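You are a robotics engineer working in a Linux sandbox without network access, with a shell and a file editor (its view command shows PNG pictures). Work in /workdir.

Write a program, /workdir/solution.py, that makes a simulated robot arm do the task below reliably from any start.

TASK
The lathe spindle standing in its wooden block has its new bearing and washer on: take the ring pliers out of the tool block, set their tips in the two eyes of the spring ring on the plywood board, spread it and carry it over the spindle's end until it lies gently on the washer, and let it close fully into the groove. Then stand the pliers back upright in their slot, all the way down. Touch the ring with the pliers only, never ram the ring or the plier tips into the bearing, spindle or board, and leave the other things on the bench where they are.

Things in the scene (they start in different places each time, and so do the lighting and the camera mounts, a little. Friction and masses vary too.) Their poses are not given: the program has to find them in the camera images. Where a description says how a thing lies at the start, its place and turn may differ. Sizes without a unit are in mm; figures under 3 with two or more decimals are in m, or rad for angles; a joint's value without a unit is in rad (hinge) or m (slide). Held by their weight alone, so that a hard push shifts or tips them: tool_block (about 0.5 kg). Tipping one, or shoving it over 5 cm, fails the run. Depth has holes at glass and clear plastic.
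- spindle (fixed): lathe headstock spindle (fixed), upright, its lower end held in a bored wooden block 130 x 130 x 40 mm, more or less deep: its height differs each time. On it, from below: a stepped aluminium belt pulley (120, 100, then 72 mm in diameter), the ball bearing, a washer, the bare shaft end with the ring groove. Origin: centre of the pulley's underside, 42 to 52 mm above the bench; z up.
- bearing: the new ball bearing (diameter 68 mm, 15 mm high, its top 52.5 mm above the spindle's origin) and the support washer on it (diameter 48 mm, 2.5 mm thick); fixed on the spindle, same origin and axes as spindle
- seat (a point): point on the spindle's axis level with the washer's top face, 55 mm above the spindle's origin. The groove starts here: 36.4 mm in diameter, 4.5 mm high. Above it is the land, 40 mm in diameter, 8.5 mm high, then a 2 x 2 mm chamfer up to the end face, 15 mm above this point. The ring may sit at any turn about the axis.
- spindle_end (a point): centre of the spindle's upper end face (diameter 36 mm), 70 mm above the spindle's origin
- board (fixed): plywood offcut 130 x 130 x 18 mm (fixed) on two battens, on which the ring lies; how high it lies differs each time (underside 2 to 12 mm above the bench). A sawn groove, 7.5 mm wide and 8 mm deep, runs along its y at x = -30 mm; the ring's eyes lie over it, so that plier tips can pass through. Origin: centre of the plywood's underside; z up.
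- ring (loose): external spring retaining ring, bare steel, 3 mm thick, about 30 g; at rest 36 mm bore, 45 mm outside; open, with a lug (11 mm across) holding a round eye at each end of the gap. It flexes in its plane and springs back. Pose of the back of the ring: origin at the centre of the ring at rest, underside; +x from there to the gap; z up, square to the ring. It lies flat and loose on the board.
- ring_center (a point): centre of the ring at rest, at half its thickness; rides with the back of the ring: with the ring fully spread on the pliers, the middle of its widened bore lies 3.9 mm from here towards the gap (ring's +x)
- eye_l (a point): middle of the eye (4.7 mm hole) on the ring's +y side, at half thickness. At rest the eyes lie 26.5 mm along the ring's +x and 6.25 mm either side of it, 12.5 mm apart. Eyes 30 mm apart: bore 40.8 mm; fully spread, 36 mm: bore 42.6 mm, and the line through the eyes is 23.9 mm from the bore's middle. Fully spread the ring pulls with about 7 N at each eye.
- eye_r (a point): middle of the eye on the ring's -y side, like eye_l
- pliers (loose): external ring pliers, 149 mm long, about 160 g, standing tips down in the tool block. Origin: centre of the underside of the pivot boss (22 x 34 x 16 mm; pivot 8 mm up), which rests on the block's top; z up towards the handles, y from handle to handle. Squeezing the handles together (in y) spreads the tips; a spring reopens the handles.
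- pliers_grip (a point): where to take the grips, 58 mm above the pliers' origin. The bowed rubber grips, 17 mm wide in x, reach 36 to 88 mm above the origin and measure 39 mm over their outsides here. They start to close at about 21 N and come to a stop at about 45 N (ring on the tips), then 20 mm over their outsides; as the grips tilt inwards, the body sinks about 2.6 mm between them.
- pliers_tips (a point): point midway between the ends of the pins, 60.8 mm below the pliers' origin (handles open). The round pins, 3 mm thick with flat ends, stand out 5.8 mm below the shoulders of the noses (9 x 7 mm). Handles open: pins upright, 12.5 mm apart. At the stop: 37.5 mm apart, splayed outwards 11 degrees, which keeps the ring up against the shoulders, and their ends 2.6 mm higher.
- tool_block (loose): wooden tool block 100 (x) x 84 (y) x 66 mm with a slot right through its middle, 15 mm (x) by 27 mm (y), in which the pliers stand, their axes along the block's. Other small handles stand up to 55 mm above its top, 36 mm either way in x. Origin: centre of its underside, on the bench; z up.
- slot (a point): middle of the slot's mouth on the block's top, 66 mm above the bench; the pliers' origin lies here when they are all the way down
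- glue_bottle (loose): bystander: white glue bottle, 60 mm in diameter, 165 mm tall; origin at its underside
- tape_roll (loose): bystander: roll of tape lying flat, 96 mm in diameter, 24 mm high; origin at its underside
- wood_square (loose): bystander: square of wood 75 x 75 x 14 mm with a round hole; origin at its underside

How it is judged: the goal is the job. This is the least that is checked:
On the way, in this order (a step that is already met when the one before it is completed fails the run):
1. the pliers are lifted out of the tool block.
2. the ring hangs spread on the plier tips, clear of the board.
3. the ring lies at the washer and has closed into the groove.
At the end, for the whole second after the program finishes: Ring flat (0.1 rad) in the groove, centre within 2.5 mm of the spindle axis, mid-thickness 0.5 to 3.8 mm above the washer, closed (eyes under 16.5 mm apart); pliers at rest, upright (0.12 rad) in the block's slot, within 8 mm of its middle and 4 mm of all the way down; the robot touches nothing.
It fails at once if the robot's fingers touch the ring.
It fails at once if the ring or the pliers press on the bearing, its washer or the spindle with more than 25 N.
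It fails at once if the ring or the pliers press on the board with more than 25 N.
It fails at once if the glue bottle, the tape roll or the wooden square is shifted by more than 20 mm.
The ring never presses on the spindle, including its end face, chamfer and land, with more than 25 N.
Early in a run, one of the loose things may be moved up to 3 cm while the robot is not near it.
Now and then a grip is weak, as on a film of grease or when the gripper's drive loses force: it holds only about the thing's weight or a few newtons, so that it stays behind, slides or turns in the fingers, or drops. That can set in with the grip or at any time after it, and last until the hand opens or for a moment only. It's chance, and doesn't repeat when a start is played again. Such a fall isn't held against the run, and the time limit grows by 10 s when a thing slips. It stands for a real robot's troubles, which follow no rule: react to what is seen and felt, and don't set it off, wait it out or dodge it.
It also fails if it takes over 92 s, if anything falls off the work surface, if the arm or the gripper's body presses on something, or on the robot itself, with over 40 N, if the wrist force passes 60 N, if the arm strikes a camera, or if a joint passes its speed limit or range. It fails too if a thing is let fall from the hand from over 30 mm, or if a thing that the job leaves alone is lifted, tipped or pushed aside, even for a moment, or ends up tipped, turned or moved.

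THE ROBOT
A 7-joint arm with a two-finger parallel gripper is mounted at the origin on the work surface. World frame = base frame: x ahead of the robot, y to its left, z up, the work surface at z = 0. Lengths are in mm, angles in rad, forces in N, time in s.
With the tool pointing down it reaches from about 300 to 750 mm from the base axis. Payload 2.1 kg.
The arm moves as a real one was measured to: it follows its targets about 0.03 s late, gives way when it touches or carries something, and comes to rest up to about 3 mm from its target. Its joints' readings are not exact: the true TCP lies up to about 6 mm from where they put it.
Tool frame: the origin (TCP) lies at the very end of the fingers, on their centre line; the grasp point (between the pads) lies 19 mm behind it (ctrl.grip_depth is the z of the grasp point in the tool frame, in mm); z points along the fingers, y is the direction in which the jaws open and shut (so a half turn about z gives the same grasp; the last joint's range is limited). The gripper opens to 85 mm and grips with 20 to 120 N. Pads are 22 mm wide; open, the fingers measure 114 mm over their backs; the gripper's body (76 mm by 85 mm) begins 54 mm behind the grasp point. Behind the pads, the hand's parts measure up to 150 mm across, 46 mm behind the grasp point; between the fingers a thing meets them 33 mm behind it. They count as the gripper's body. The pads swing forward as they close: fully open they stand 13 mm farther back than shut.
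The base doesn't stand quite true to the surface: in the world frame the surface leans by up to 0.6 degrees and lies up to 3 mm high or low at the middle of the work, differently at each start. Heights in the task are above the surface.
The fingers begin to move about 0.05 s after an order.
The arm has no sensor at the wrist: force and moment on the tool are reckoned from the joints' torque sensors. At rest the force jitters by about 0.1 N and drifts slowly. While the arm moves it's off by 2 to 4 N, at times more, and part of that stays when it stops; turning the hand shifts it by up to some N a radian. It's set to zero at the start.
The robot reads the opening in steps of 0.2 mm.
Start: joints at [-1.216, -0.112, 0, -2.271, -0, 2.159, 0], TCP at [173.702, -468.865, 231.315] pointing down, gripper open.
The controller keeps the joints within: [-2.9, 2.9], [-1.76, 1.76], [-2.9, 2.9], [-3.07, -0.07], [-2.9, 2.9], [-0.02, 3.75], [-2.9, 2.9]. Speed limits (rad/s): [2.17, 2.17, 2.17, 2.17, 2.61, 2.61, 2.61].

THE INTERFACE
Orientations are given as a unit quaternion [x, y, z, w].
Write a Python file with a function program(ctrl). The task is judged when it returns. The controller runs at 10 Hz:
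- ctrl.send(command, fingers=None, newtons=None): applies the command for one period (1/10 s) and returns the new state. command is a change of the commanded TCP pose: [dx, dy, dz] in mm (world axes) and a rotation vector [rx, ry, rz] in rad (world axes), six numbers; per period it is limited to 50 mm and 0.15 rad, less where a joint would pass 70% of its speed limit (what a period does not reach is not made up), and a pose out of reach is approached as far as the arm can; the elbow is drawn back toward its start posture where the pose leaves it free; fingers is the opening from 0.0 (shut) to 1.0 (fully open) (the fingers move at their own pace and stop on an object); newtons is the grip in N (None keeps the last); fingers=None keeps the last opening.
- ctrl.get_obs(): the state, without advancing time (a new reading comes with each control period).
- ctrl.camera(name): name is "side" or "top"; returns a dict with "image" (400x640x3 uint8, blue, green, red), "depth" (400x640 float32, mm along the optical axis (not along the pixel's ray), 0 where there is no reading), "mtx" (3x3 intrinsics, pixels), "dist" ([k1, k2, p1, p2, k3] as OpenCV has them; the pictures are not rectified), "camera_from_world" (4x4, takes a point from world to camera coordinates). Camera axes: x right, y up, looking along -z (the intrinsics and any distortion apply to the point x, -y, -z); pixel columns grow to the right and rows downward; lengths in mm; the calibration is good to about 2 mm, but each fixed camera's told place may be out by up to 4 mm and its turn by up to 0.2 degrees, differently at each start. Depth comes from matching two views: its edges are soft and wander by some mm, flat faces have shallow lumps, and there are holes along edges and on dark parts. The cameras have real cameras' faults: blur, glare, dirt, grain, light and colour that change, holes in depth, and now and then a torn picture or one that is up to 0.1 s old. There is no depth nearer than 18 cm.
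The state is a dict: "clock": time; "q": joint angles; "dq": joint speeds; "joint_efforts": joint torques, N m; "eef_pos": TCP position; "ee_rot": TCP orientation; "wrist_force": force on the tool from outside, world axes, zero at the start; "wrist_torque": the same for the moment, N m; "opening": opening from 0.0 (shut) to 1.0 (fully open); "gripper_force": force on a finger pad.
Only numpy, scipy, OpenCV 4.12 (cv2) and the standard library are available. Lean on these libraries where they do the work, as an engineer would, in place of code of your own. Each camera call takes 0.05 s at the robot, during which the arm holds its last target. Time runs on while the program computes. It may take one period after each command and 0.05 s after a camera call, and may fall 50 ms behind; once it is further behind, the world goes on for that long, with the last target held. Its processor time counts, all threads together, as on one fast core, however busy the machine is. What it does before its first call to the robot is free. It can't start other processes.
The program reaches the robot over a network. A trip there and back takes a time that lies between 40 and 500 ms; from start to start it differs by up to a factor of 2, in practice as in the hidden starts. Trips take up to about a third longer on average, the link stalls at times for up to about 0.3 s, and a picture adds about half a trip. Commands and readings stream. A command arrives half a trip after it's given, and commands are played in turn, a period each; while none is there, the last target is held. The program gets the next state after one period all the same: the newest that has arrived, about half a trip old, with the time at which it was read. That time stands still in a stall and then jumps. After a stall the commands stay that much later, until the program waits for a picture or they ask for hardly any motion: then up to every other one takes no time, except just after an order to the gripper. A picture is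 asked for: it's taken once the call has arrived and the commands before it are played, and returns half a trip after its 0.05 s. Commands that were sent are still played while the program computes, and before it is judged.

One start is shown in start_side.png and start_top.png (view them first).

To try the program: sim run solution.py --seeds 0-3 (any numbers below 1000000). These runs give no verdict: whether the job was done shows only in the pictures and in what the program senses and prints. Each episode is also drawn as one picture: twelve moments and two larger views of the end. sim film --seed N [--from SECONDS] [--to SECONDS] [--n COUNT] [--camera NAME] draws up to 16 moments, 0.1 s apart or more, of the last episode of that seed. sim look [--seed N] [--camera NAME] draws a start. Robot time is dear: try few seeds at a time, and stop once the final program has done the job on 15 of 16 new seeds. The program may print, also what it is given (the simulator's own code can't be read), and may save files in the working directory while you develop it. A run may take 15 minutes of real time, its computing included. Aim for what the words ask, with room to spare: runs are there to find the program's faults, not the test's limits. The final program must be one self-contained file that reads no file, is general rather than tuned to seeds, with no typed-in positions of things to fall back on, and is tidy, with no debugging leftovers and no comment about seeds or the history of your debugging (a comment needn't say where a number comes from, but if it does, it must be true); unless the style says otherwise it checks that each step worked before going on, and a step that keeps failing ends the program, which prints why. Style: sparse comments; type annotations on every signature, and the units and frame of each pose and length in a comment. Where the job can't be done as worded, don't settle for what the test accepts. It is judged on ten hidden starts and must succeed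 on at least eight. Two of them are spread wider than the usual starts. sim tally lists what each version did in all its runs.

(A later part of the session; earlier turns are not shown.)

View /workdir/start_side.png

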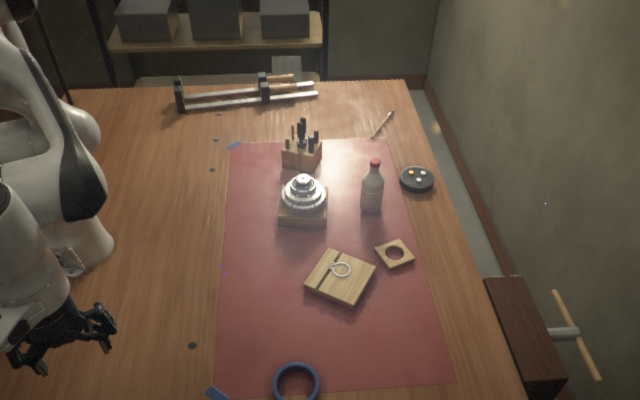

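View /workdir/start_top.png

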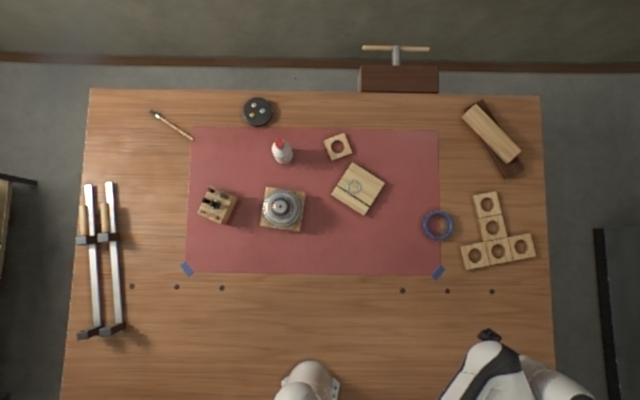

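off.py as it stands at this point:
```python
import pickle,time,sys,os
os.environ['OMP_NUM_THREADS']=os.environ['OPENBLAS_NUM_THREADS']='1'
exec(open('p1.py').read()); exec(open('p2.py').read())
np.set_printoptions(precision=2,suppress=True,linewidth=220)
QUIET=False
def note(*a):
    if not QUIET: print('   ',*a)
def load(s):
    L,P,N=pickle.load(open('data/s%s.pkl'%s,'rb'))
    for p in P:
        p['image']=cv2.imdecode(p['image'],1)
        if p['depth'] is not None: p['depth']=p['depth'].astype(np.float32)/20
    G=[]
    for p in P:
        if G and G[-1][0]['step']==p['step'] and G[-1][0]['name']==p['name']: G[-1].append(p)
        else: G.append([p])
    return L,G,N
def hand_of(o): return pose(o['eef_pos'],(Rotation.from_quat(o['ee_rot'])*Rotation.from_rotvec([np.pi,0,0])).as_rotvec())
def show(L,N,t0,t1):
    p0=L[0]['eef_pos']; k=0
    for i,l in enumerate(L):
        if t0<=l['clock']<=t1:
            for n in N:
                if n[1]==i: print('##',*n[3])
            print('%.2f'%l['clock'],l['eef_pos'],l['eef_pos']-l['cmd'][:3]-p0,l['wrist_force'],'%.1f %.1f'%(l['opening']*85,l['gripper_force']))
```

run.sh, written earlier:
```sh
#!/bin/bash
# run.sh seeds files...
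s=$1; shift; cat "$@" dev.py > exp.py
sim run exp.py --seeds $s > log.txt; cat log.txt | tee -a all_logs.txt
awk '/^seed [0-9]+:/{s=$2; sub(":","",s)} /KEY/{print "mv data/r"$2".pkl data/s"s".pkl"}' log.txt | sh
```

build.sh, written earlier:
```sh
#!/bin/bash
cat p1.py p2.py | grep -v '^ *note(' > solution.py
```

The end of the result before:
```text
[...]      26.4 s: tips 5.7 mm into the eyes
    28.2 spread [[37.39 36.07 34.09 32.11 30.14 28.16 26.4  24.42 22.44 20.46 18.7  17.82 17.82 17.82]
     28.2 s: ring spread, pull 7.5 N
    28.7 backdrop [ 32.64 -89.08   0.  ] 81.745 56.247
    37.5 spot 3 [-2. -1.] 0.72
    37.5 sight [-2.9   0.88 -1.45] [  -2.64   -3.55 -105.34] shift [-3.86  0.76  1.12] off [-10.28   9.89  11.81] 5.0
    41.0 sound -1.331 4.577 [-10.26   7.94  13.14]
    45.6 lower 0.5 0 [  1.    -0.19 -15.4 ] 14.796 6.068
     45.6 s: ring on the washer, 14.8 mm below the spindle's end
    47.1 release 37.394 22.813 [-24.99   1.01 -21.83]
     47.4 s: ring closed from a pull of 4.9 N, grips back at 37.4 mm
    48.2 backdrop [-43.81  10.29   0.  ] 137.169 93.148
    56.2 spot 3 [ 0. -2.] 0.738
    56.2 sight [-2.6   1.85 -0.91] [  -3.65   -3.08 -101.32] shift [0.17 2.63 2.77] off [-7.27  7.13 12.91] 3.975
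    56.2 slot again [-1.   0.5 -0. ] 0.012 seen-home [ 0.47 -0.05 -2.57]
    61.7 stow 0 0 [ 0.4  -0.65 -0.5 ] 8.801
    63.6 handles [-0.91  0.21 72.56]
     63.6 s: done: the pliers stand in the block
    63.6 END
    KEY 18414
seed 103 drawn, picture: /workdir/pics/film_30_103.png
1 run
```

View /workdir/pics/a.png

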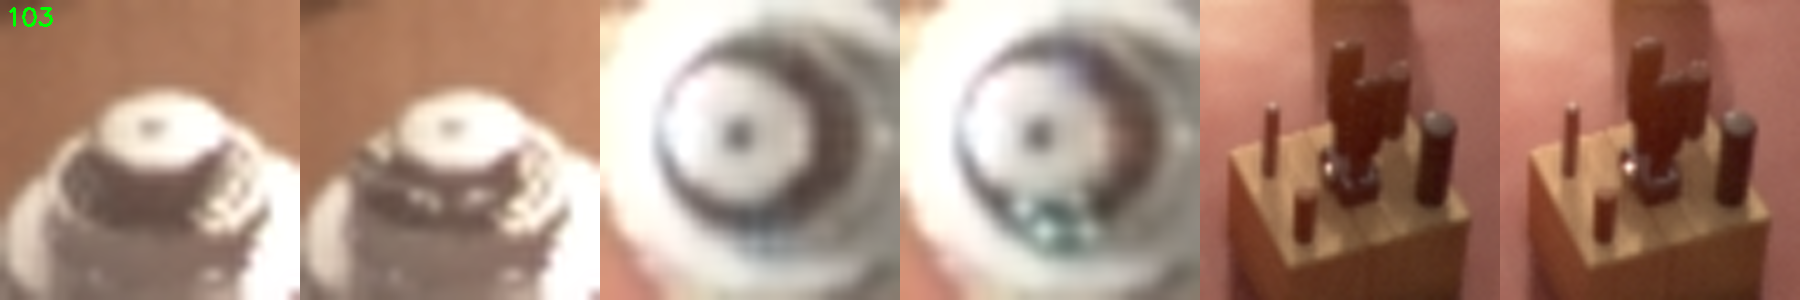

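```bash
cd /workdir && ./build.sh; awk 'length>120{print FNR": "$0}' solution.py; grep -c "note" solution.py; sim run solution.py --seeds 200-203 | tee -a final_log.txt
```

```text
0
seed 200: ran (76.7 s, 1.05 s of it while the program computed)
  peaks (forces smoothed over 0.04 s; joint_speed as a share of its limit): {'wrist_N': 13.08, 'joint_speed': 0.71}
  printed:
     11.7 s: pliers lifted out, grips 38.1 mm apart
     26.8 s: tips 6.0 mm into the eyes
     28.6 s: ring spread, pull 7.8 N
     44.1 s: trouble: the ring did not meet the washer
     57.5 s: ring on the washer, 15.3 mm below the spindle's end
     59.2 s: ring closed from a pull of 1.4 N, grips back at 37.4 mm
     75.2 s: done: the pliers stand in the block
seed 201: ran (64.87 s, 0.8 s of it while the program computed)
  peaks (forces smoothed over 0.04 s; joint_speed as a share of its limit): {'wrist_N': 7.55, 'joint_speed': 0.59}
  printed:
     11.5 s: pliers lifted out, grips 38.1 mm apart
     28.1 s: tips 5.7 mm into the eyes
     29.9 s: ring spread, pull 8.0 N
     45.7 s: ring on the washer, 14.8 mm below the spindle's end
     47.4 s: ring closed from a pull of 3.3 N, grips back at 37.4 mm
     63.4 s: done: the pliers stand in the block
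seed 202: ran (53.45 s, 0.64 s of it while the program computed)
  peaks (forces smoothed over 0.04 s; joint_speed as a share of its limit): {'wrist_N': 8.43, 'joint_speed': 0.64}
  printed:
     11.1 s: pliers lifted out, grips 38.1 mm apart
     30.0 s: tips 2.9 mm into the eyes
     31.8 s: ring not on the tips, pull -0.8 N
     48.7 s: tips 3.2 mm into the eyes
     50.5 s: ring not on the tips, pull -3.1 N
    Stopped: the tips do not get into the eyes
seed 203: ran (62.2 s, 0.82 s of it while the program computed)
  peaks (forces smoothed over 0.04 s; joint_speed as a share of its limit): {'wrist_N': 12.36, 'joint_speed': 0.55}
  printed:
     10.6 s: pliers lifted out, grips 38.1 mm apart
     27.4 s: tips 4.8 mm into the eyes
     29.2 s: ring spread, pull 6.8 N
     45.6 s: ring on the washer, 14.0 mm below the spindle's end
     47.3 s: ring closed from a pull of 4.8 N, grips back at 37.4 mm
     60.7 s: done: the pliers stand in the block
seed 200 drawn, picture: /workdir/pics/film_34_200.png
seed 201 drawn, picture: /workdir/pics/film_34_201.png
seed 202 drawn, picture: /workdir/pics/film_34_202.png
seed 203 drawn, picture: /workdir/pics/film_34_203.png
4 run
```

View /workdir/pics/film_34_202.png

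View /workdir/pics/film_34_200.png

```bash
cd /workdir && sim tally | tail -3
```

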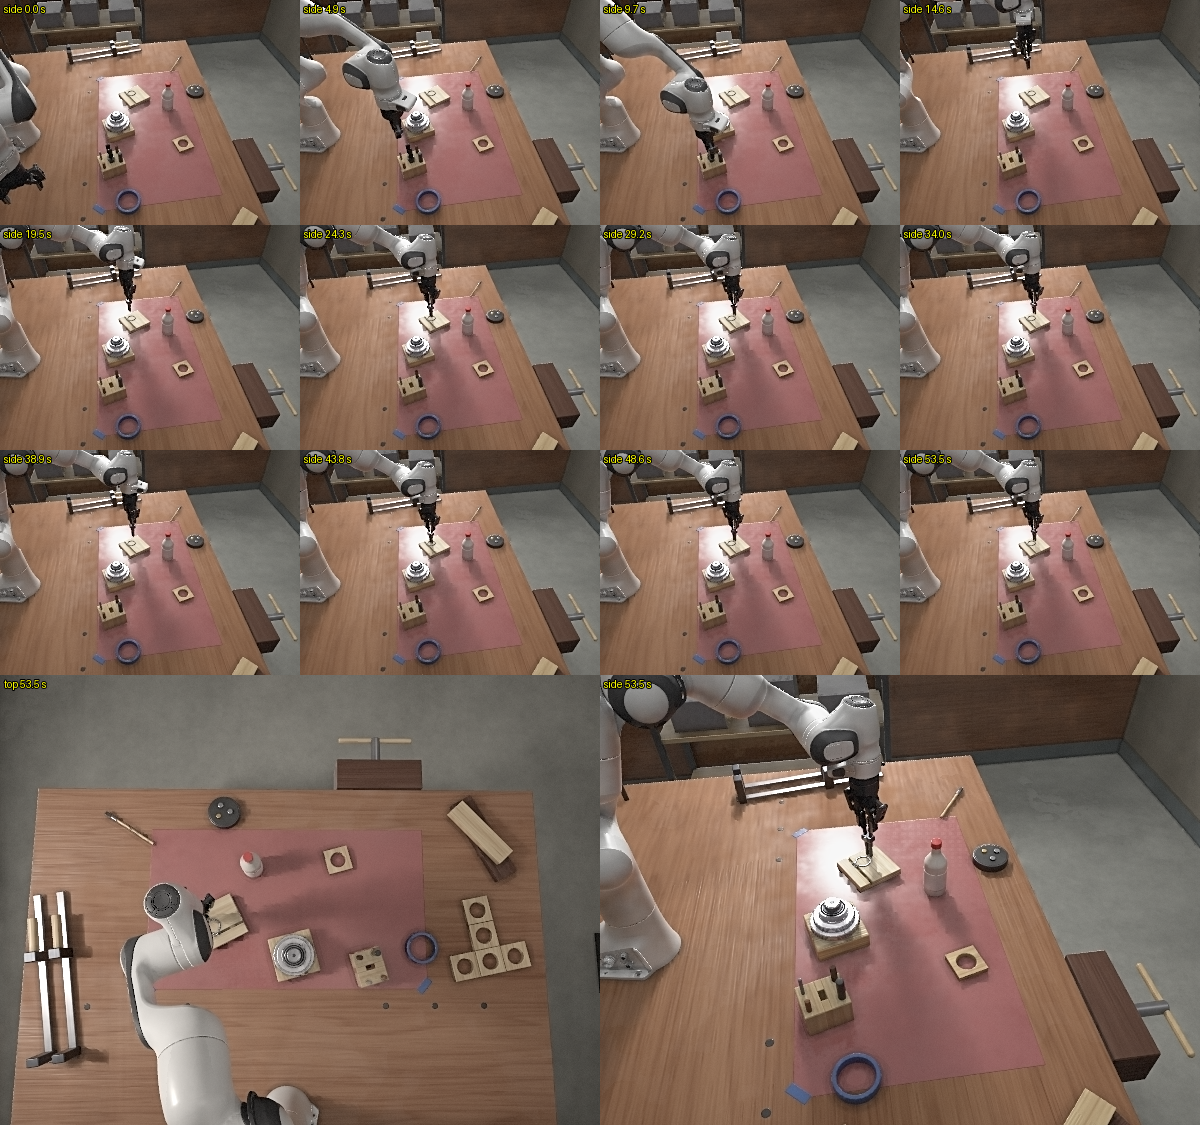

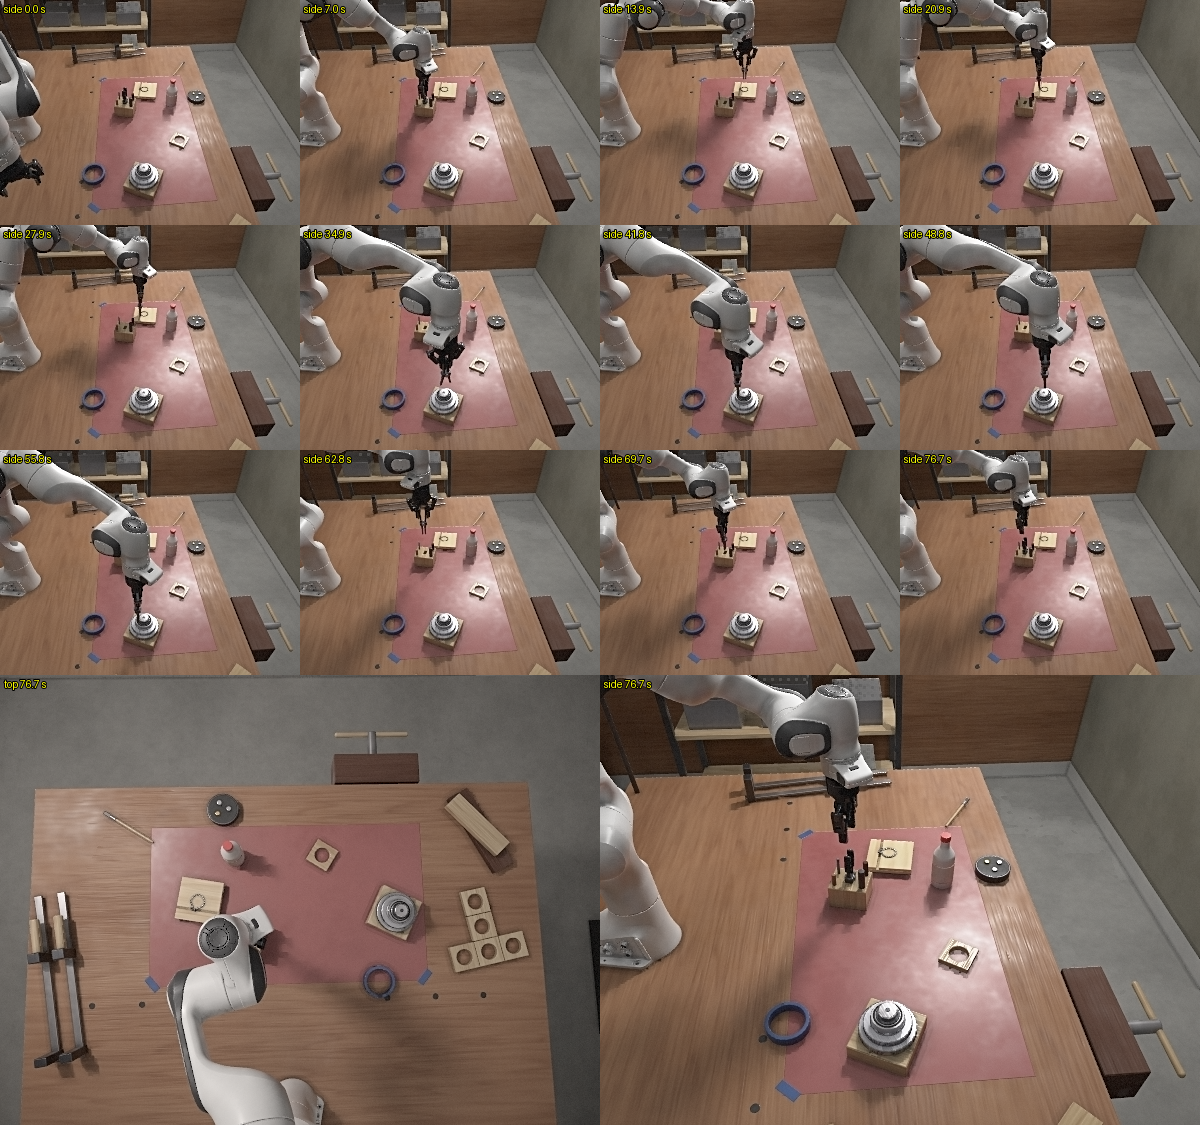

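```text
version 13, exp.py: 1 runs, on seeds 103; peak wrist force 8 N, highest fall 1 mm, largest shift of a thing to be left alone 0 mm
version 14, exp.py: 1 runs, on seeds 103; peak wrist force 10 N, highest fall 1 mm, largest shift of a thing to be left alone 0 mm
version 15, solution.py as it stands: 4 runs, on seeds 200-203; peak wrist force 13 N, highest fall 1 mm, largest shift of a thing to be left alone 0 mm
```

```bash
cd /workdir && sim film --seed 200 --from 26 --to 30.5 --n 16 --camera side; cp pics/part_*_200.png pics/b.png; ls pics | grep part; cat > f5.py <<'EOF'

# record the pick and stop
def stop(s): 
    s.arm.arrive(pose([0,0,25])@s.arm.target); s.arm.look(); raise Failure('recorded')
Job.fit_ring=stop
_rel=Job.relax
def rel(s,x): _rel(s,x); raise Failure('recorded')
Job.relax=rel
EOF
./run.sh 200,202 p1.py p2.py f5.py | cut -c1-200
```

```text
picture: /workdir/pics/part_1_200.png
part_0_103.png
part_1_200.png
seed 200: ran (35.39 s, 1.11 s of it while the program computed)
  peaks (forces smoothed over 0.04 s; joint_speed as a share of its limit): {'wrist_N': 7.09, 'joint_speed': 0.65}
  printed:
    0.6 plainness 1.801
    0.6 survey end [ 561.55 -320.55  114.47] ring [-3.15 -1.8   0.05] slot [495.72 125.16  66.52] -0.253 [2.44 4.32 0.35]
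    1.2 backdrop [0. 0. 0.] 99.567 99.567
    5.4 handles [ 1.24 -7.12 75.05]
    5.4 spot fingers [-1. -2.] 0.807
    5.4 take [496.27 125.85  66.53] -0.263 [-0.26  6.59  3.53]
    9.9 held 38.054 20.383 [ 0.56 -1.2  -1.  ]
     11.7 s: pliers lifted out, grips 38.1 mm apart
    11.7 backdrop [0. 0. 0.] 103.389 103.389
    17.8 spot 3 [ 0. -2.] 0.786
    17.8 sight [-0.78 -0.58  3.56] [   0.7    -0.92 -101.29] shift [-0.81  1.58  2.04] off [-1.07  8.17  5.57] 2.146
    17.8 plainness 1.647
    17.8 ring again [-2.53 -0.97  0.2 ]
    20.6 sound 1.4 5.035 [-0.92  9.94  4.17]
    22.0 spot 3 [ 0. -1.] 0.862
    22.0 sight [-0.79 -0.8   3.29] [   0.97   -0.92 -101.29] shift [-0.08  0.11  0.13] off [-1.   10.05  4.3 ] 0.258
    25.7 probe 0 0 [ 0.38  0.03 -2.85] 5.39 4.632
     25.7 s: tips 5.4 mm into the eyes
    27.5 spread [[36.73 36.07 34.09 32.11 30.14 28.16 26.18 24.42 22.44 20.46 18.48 17.6  17.6  17.6 ]
     [27.81 24.09 25.36 27.16 29.01 30.4  31.42 34.2  37.89 41.19 44.89 59.76 59.75 59.75]] 17.597 59.751
     27.5 s: ring not on the tips, pull 2.8 N
    28.8 release 37.394 21.701 [ 21.99 599.97 -95.53]
    Stopped: recorded
    29.1 END
    KEY 26292
seed 202: ran (39.97 s, 1.09 s of it while the program computed)
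  peaks (forces smoothed over 0.04 s; joint_speed as a share of its limit): {'wrist_N': 5.86, 'joint_speed': 0.63}
  printed:
    0.7 plainness 1.527
    0.7 survey end [456.67 -16.93 117.85] ring [-3.76 19.72 -0.01] slot [ 422.79 -239.79   67.19] 0.294 [ 1.56  3.92 -1.12]
    1.3 backdrop [-29.71  -4.18   0.  ] 92.076 79.421
    4.6 handles [-0.96 -1.87 74.73]
    4.6 spot fingers [ 1. -4.] 0.818
    4.6 take [ 422.74 -239.99   67.19] 0.287 [3.17 8.98 3.07]
    9.3 held 38.054 20.744 [ 0.88 -0.93 -0.99]
     11.1 s: pliers lifted out, grips 38.1 mm apart
    11.1 backdrop [-14.99   0.52   0.  ] 178.139 172.906
    19.9 spot 3 [-1.  0.] 0.846
    19.9 sight [ 1.31  0.28 -1.72] [  -0.54    1.56 -101.29] shift [-3.07 -0.23 -0.37] off [0.1  8.75 2.7 ] 4.362
    19.9 plainness 1.485
    19.9 ring again [-4.52 20.15 -2.87]
    25.6 sound -0.335 4.751 [0.09 8.35 3.03]
    27.0 spot 3 [0. 0.] 0.877
    27.0 sight [ 1.23 -0.6  -1.61] [   0.49    1.46 -101.29] shift [ 0.42 -0.14 -0.16] off [0.51 8.2  2.88] 0.894
    30.2 probe 0 0 [-0.64  0.11 -0.66] 3.219 4.432
     30.2 s: tips 3.2 mm into the eyes
    32.0 spread [[37.39 36.07 34.09 32.11 30.14 28.16 26.18 24.2  22.22 20.46 18.48 17.16 17.16 17.16]
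     [23.12 21.52 21.87 22.69 24.19 26.02 28.39 30.58 33.95 37.27 38.7  58.54 58.53 58.54]] 17.157 58.544
     32.0 s: ring not on the tips, pull -1.2 N
    33.3 release 37.394 21.385 [106.75 261.72 -95.95]
    Stopped: recorded
    33.6 END
    KEY 43360
seed 200 drawn, picture: /workdir/pics/film_36_200.png
seed 202 drawn, picture: /workdir/pics/film_36_202.png
2 run
```

```bash
cd /workdir && cat > d4.py <<'EOF'
from off import *
import off
rows=[]
for sd in sys.argv[1:]:
    L,G,N=load(sd)
    side=[g for g in G if g[0]['name']=='side']; top=[g for g in G if g[0]['name']=='top']
    class A:
        def __init__(s,c): s.hand=np.eye(4); s.state={'clock':0}
        def look(s,n='side'): return View((side if n=='side' else top)[0]),None
    off.Arm=A; off.QUIET=True; j=Job(None)
    tiles=[]
    for g in [top[0],side[0],side[3],side[4],side[-1]]:
        v=View(g); u,w=np.round(v.project(apply(j.board,[*j.ring[:2],0]))).astype(int); r=22
        tiles.append(cv2.resize(v.image[w-r:w+r,u-r:u+r],(352,352),interpolation=cv2.INTER_CUBIC))
    rows.append(np.hstack(tiles))
cv2.imwrite('pics/a.png',np.vstack(rows))
EOF
python3 d4.py 200 202; python3 - <<'EOF'
import os; os.chdir('/workdir')
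import sys; sys.path.insert(0,'.')
from off import *
L,G,N=load(200); show(L,N,24.5,29.2)
EOF
```

View /workdir/pics/a.png

View /workdir/pics/b.png

```text
24.50 [584.32 268.79 126.02] [-0.32 -1.58  1.31] [ 0.25 -1.12  0.38] 38.1 20.5
24.60 [584.38 268.72 125.61] [-0.21 -1.63  1.6 ] [ 1.01 -0.53 -0.66] 38.1 20.5
24.70 [584.18 268.76 124.59] [-0.34 -1.59  1.28] [-0.27 -0.47 -1.71] 38.1 20.2
24.76 [584.23 268.81 123.83] [-0.29 -1.53  1.21] [ 0.2  -0.27 -1.77] 38.1 20.2
24.90 [584.21 268.71 122.61] [-0.27 -1.61  0.69] [-0.48 -0.76 -3.04] 38.1 21.0
25.00 [584.09 268.67 121.9 ] [-0.37 -1.64  0.69] [ 0.09 -2.   -2.93] 38.1 21.3
25.10 [584.06 268.68 121.15] [-0.4  -1.65  0.63] [ 0.71 -1.8  -3.08] 38.1 21.4
25.19 [584.25 268.73 120.8 ] [-0.22 -1.6   0.99] [ 0.9  -2.21 -2.17] 38.1 21.5
25.30 [584.26 268.7  120.75] [-0.16 -1.63  1.63] [ 0.68 -2.77 -0.83] 38.1 21.7
25.38 [584.32 268.72 120.71] [-0.06 -1.61  2.3 ] [ 0.74 -2.96  0.46] 38.1 21.7
25.38 [584.32 268.72 120.71] [ 0.   -1.61  3.  ] [ 0.74 -2.96  0.46] 38.1 21.7
25.60 [584.46 268.74 120.66] [ 0.14 -1.59  2.94] [ 0.69 -3.11  1.49] 38.1 21.8
25.70 [584.49 268.73 120.59] [ 0.27 -1.58  3.58] [ 0.56 -2.66  2.38] 38.1 21.9
## probe 0 0 [ 0.38  0.03 -2.85] 5.389975582034669 4.6323141321430565
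25.80 [584.59 268.75 120.54] [ 0.37 -1.57  3.53] [ 0.56 -2.62  3.54] 38.1 22.0
25.90 [584.62 268.75 120.54] [ 0.41 -1.56  3.18] [-1.07 -3.8  14.04] 36.7 27.8
26.00 [584.89 269.2  120.93] [ 0.68 -1.11  3.22] [ 0.22 -2.34  4.85] 36.1 24.1
26.10 [584.94 269.69 121.29] [ 0.73 -0.63  3.23] [ 0.06 -2.89  4.68] 34.1 25.4
26.19 [584.95 270.1  121.61] [ 0.74 -0.21  3.2 ] [-0.7  -1.44  4.59] 32.1 27.2
26.30 [584.94 270.44 121.85] [0.72 0.13 3.08] [-1.1  -0.79  5.02] 30.1 29.0
26.40 [584.97 270.37 121.9 ] [0.76 0.05 2.79] [-0.95 -0.72  4.84] 28.2 30.4
26.50 [585.   269.86 121.76] [ 0.79 -0.46  2.3 ] [-1.27 -0.31  4.99] 26.2 31.4
26.60 [585.01 269.7  121.83] [ 0.8  -0.62  2.02] [-0.8  -0.81  4.87] 24.4 34.2
26.70 [584.9  269.53 121.88] [ 0.68 -0.79  2.06] [-0.68 -1.16  3.22] 22.4 37.9
26.80 [584.85 269.54 121.88] [ 0.63 -0.77  2.07] [-0.6  -0.52  2.16] 20.5 41.2
26.90 [584.76 269.54 121.81] [ 0.55 -0.77  2.  ] [-0.97 -0.39  1.52] 18.5 44.9
27.00 [584.78 269.48 121.81] [ 0.56 -0.84  2.  ] [-0.53 -0.66  2.54] 17.6 59.8
27.09 [584.78 269.46 121.81] [ 0.57 -0.85  2.  ] [-0.22 -0.84  2.35] 17.6 59.8
27.20 [584.78 269.46 121.81] [ 0.57 -0.85  2.  ] [-0.17 -0.69  2.46] 17.6 59.8
27.30 [584.78 269.46 121.81] [ 0.57 -0.85  2.  ] [-0.04 -0.83  2.34] 17.6 59.8
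27.40 [584.78 269.46 121.81] [ 0.57 -0.85  2.  ] [-0.06 -0.92  2.45] 17.6 59.8
27.50 [584.79 269.47 121.81] [ 0.57 -0.85  2.  ] [ 0.03 -0.89  2.25] 17.6 59.8
## spread [[36.73 36.07 34.09 32.11 30.14 28.16 26.18 24.42 22.44 20.46 18.48 17.6  17.6  17.6 ]
 [27.81 24.09 25.36 27.16 29.01 30.4  31.42 34.2  37.89 41.19 44.89 59.76 59.75 59.75]] 17.59718969555035 59.75107422684232
27.60 [584.78 269.46 121.81] [ 0.57 -0.85  2.  ] [ 0.04 -0.89  2.27] 17.6 59.8
27.70 [584.7  269.52 121.76] [ 0.49 -0.8   1.95] [-0.19 -0.67  2.15] 19.1 41.9
27.80 [584.62 269.67 121.75] [ 0.4  -0.64  1.94] [ 0.05 -0.05  1.27] 20.9 41.6
27.90 [584.52 269.81 121.72] [ 0.3  -0.5   1.91] [0.39 0.15 1.15] 22.4 37.7
28.00 [584.47 269.88 121.7 ] [ 0.25 -0.44  1.89] [0.59 0.37 1.06] 24.2 33.8
28.09 [584.45 269.88 121.67] [ 0.24 -0.43  1.86] [0.56 0.07 1.18] 25.7 30.9
28.20 [584.45 269.82 121.58] [ 0.23 -0.49  1.77] [0.21 0.36 1.47] 27.5 28.5
28.30 [584.41 269.76 121.47] [ 0.2  -0.55  1.66] [-0.27  0.5   1.26] 29.0 26.8
28.39 [584.36 269.74 121.37] [ 0.14 -0.57  1.56] [-1.03  0.12  1.87] 30.8 25.3
28.50 [584.3  269.7  121.25] [ 0.09 -0.61  1.44] [-0.9   0.08  2.04] 32.3 23.9
28.60 [584.36 269.53 121.22] [ 0.14 -0.79  1.41] [-0.29 -0.59  4.07] 34.1 23.9
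28.70 [584.43 269.13 121.05] [ 0.22 -1.19  1.24] [-0.25 -0.4   2.13] 35.9 22.5
28.80 [584.13 269.34 120.75] [-0.09 -0.98  0.94] [-0.81 -0.56  2.08] 37.4 21.7
## release 37.3940281030445 21.70075475703925 [ 21.99 599.97 -95.53]
28.90 [584.14 269.32 120.76] [-0.07 -0.99  0.94] [-0.81  0.    0.79] 37.4 21.7
29.00 [584.14 269.31 120.75] [-0.07 -1.    0.94] [-0.62  0.07  0.97] 37.4 21.7
29.10 [584.14 269.31 120.75] [-0.07 -1.    0.94] [-0.4   0.09  1.21] 37.4 21.7
## END
29.20 [584.14 269.31 120.76] [-0.07 -1.   -2.02] [-0.56  0.14  1.11] 37.4 21.7
```

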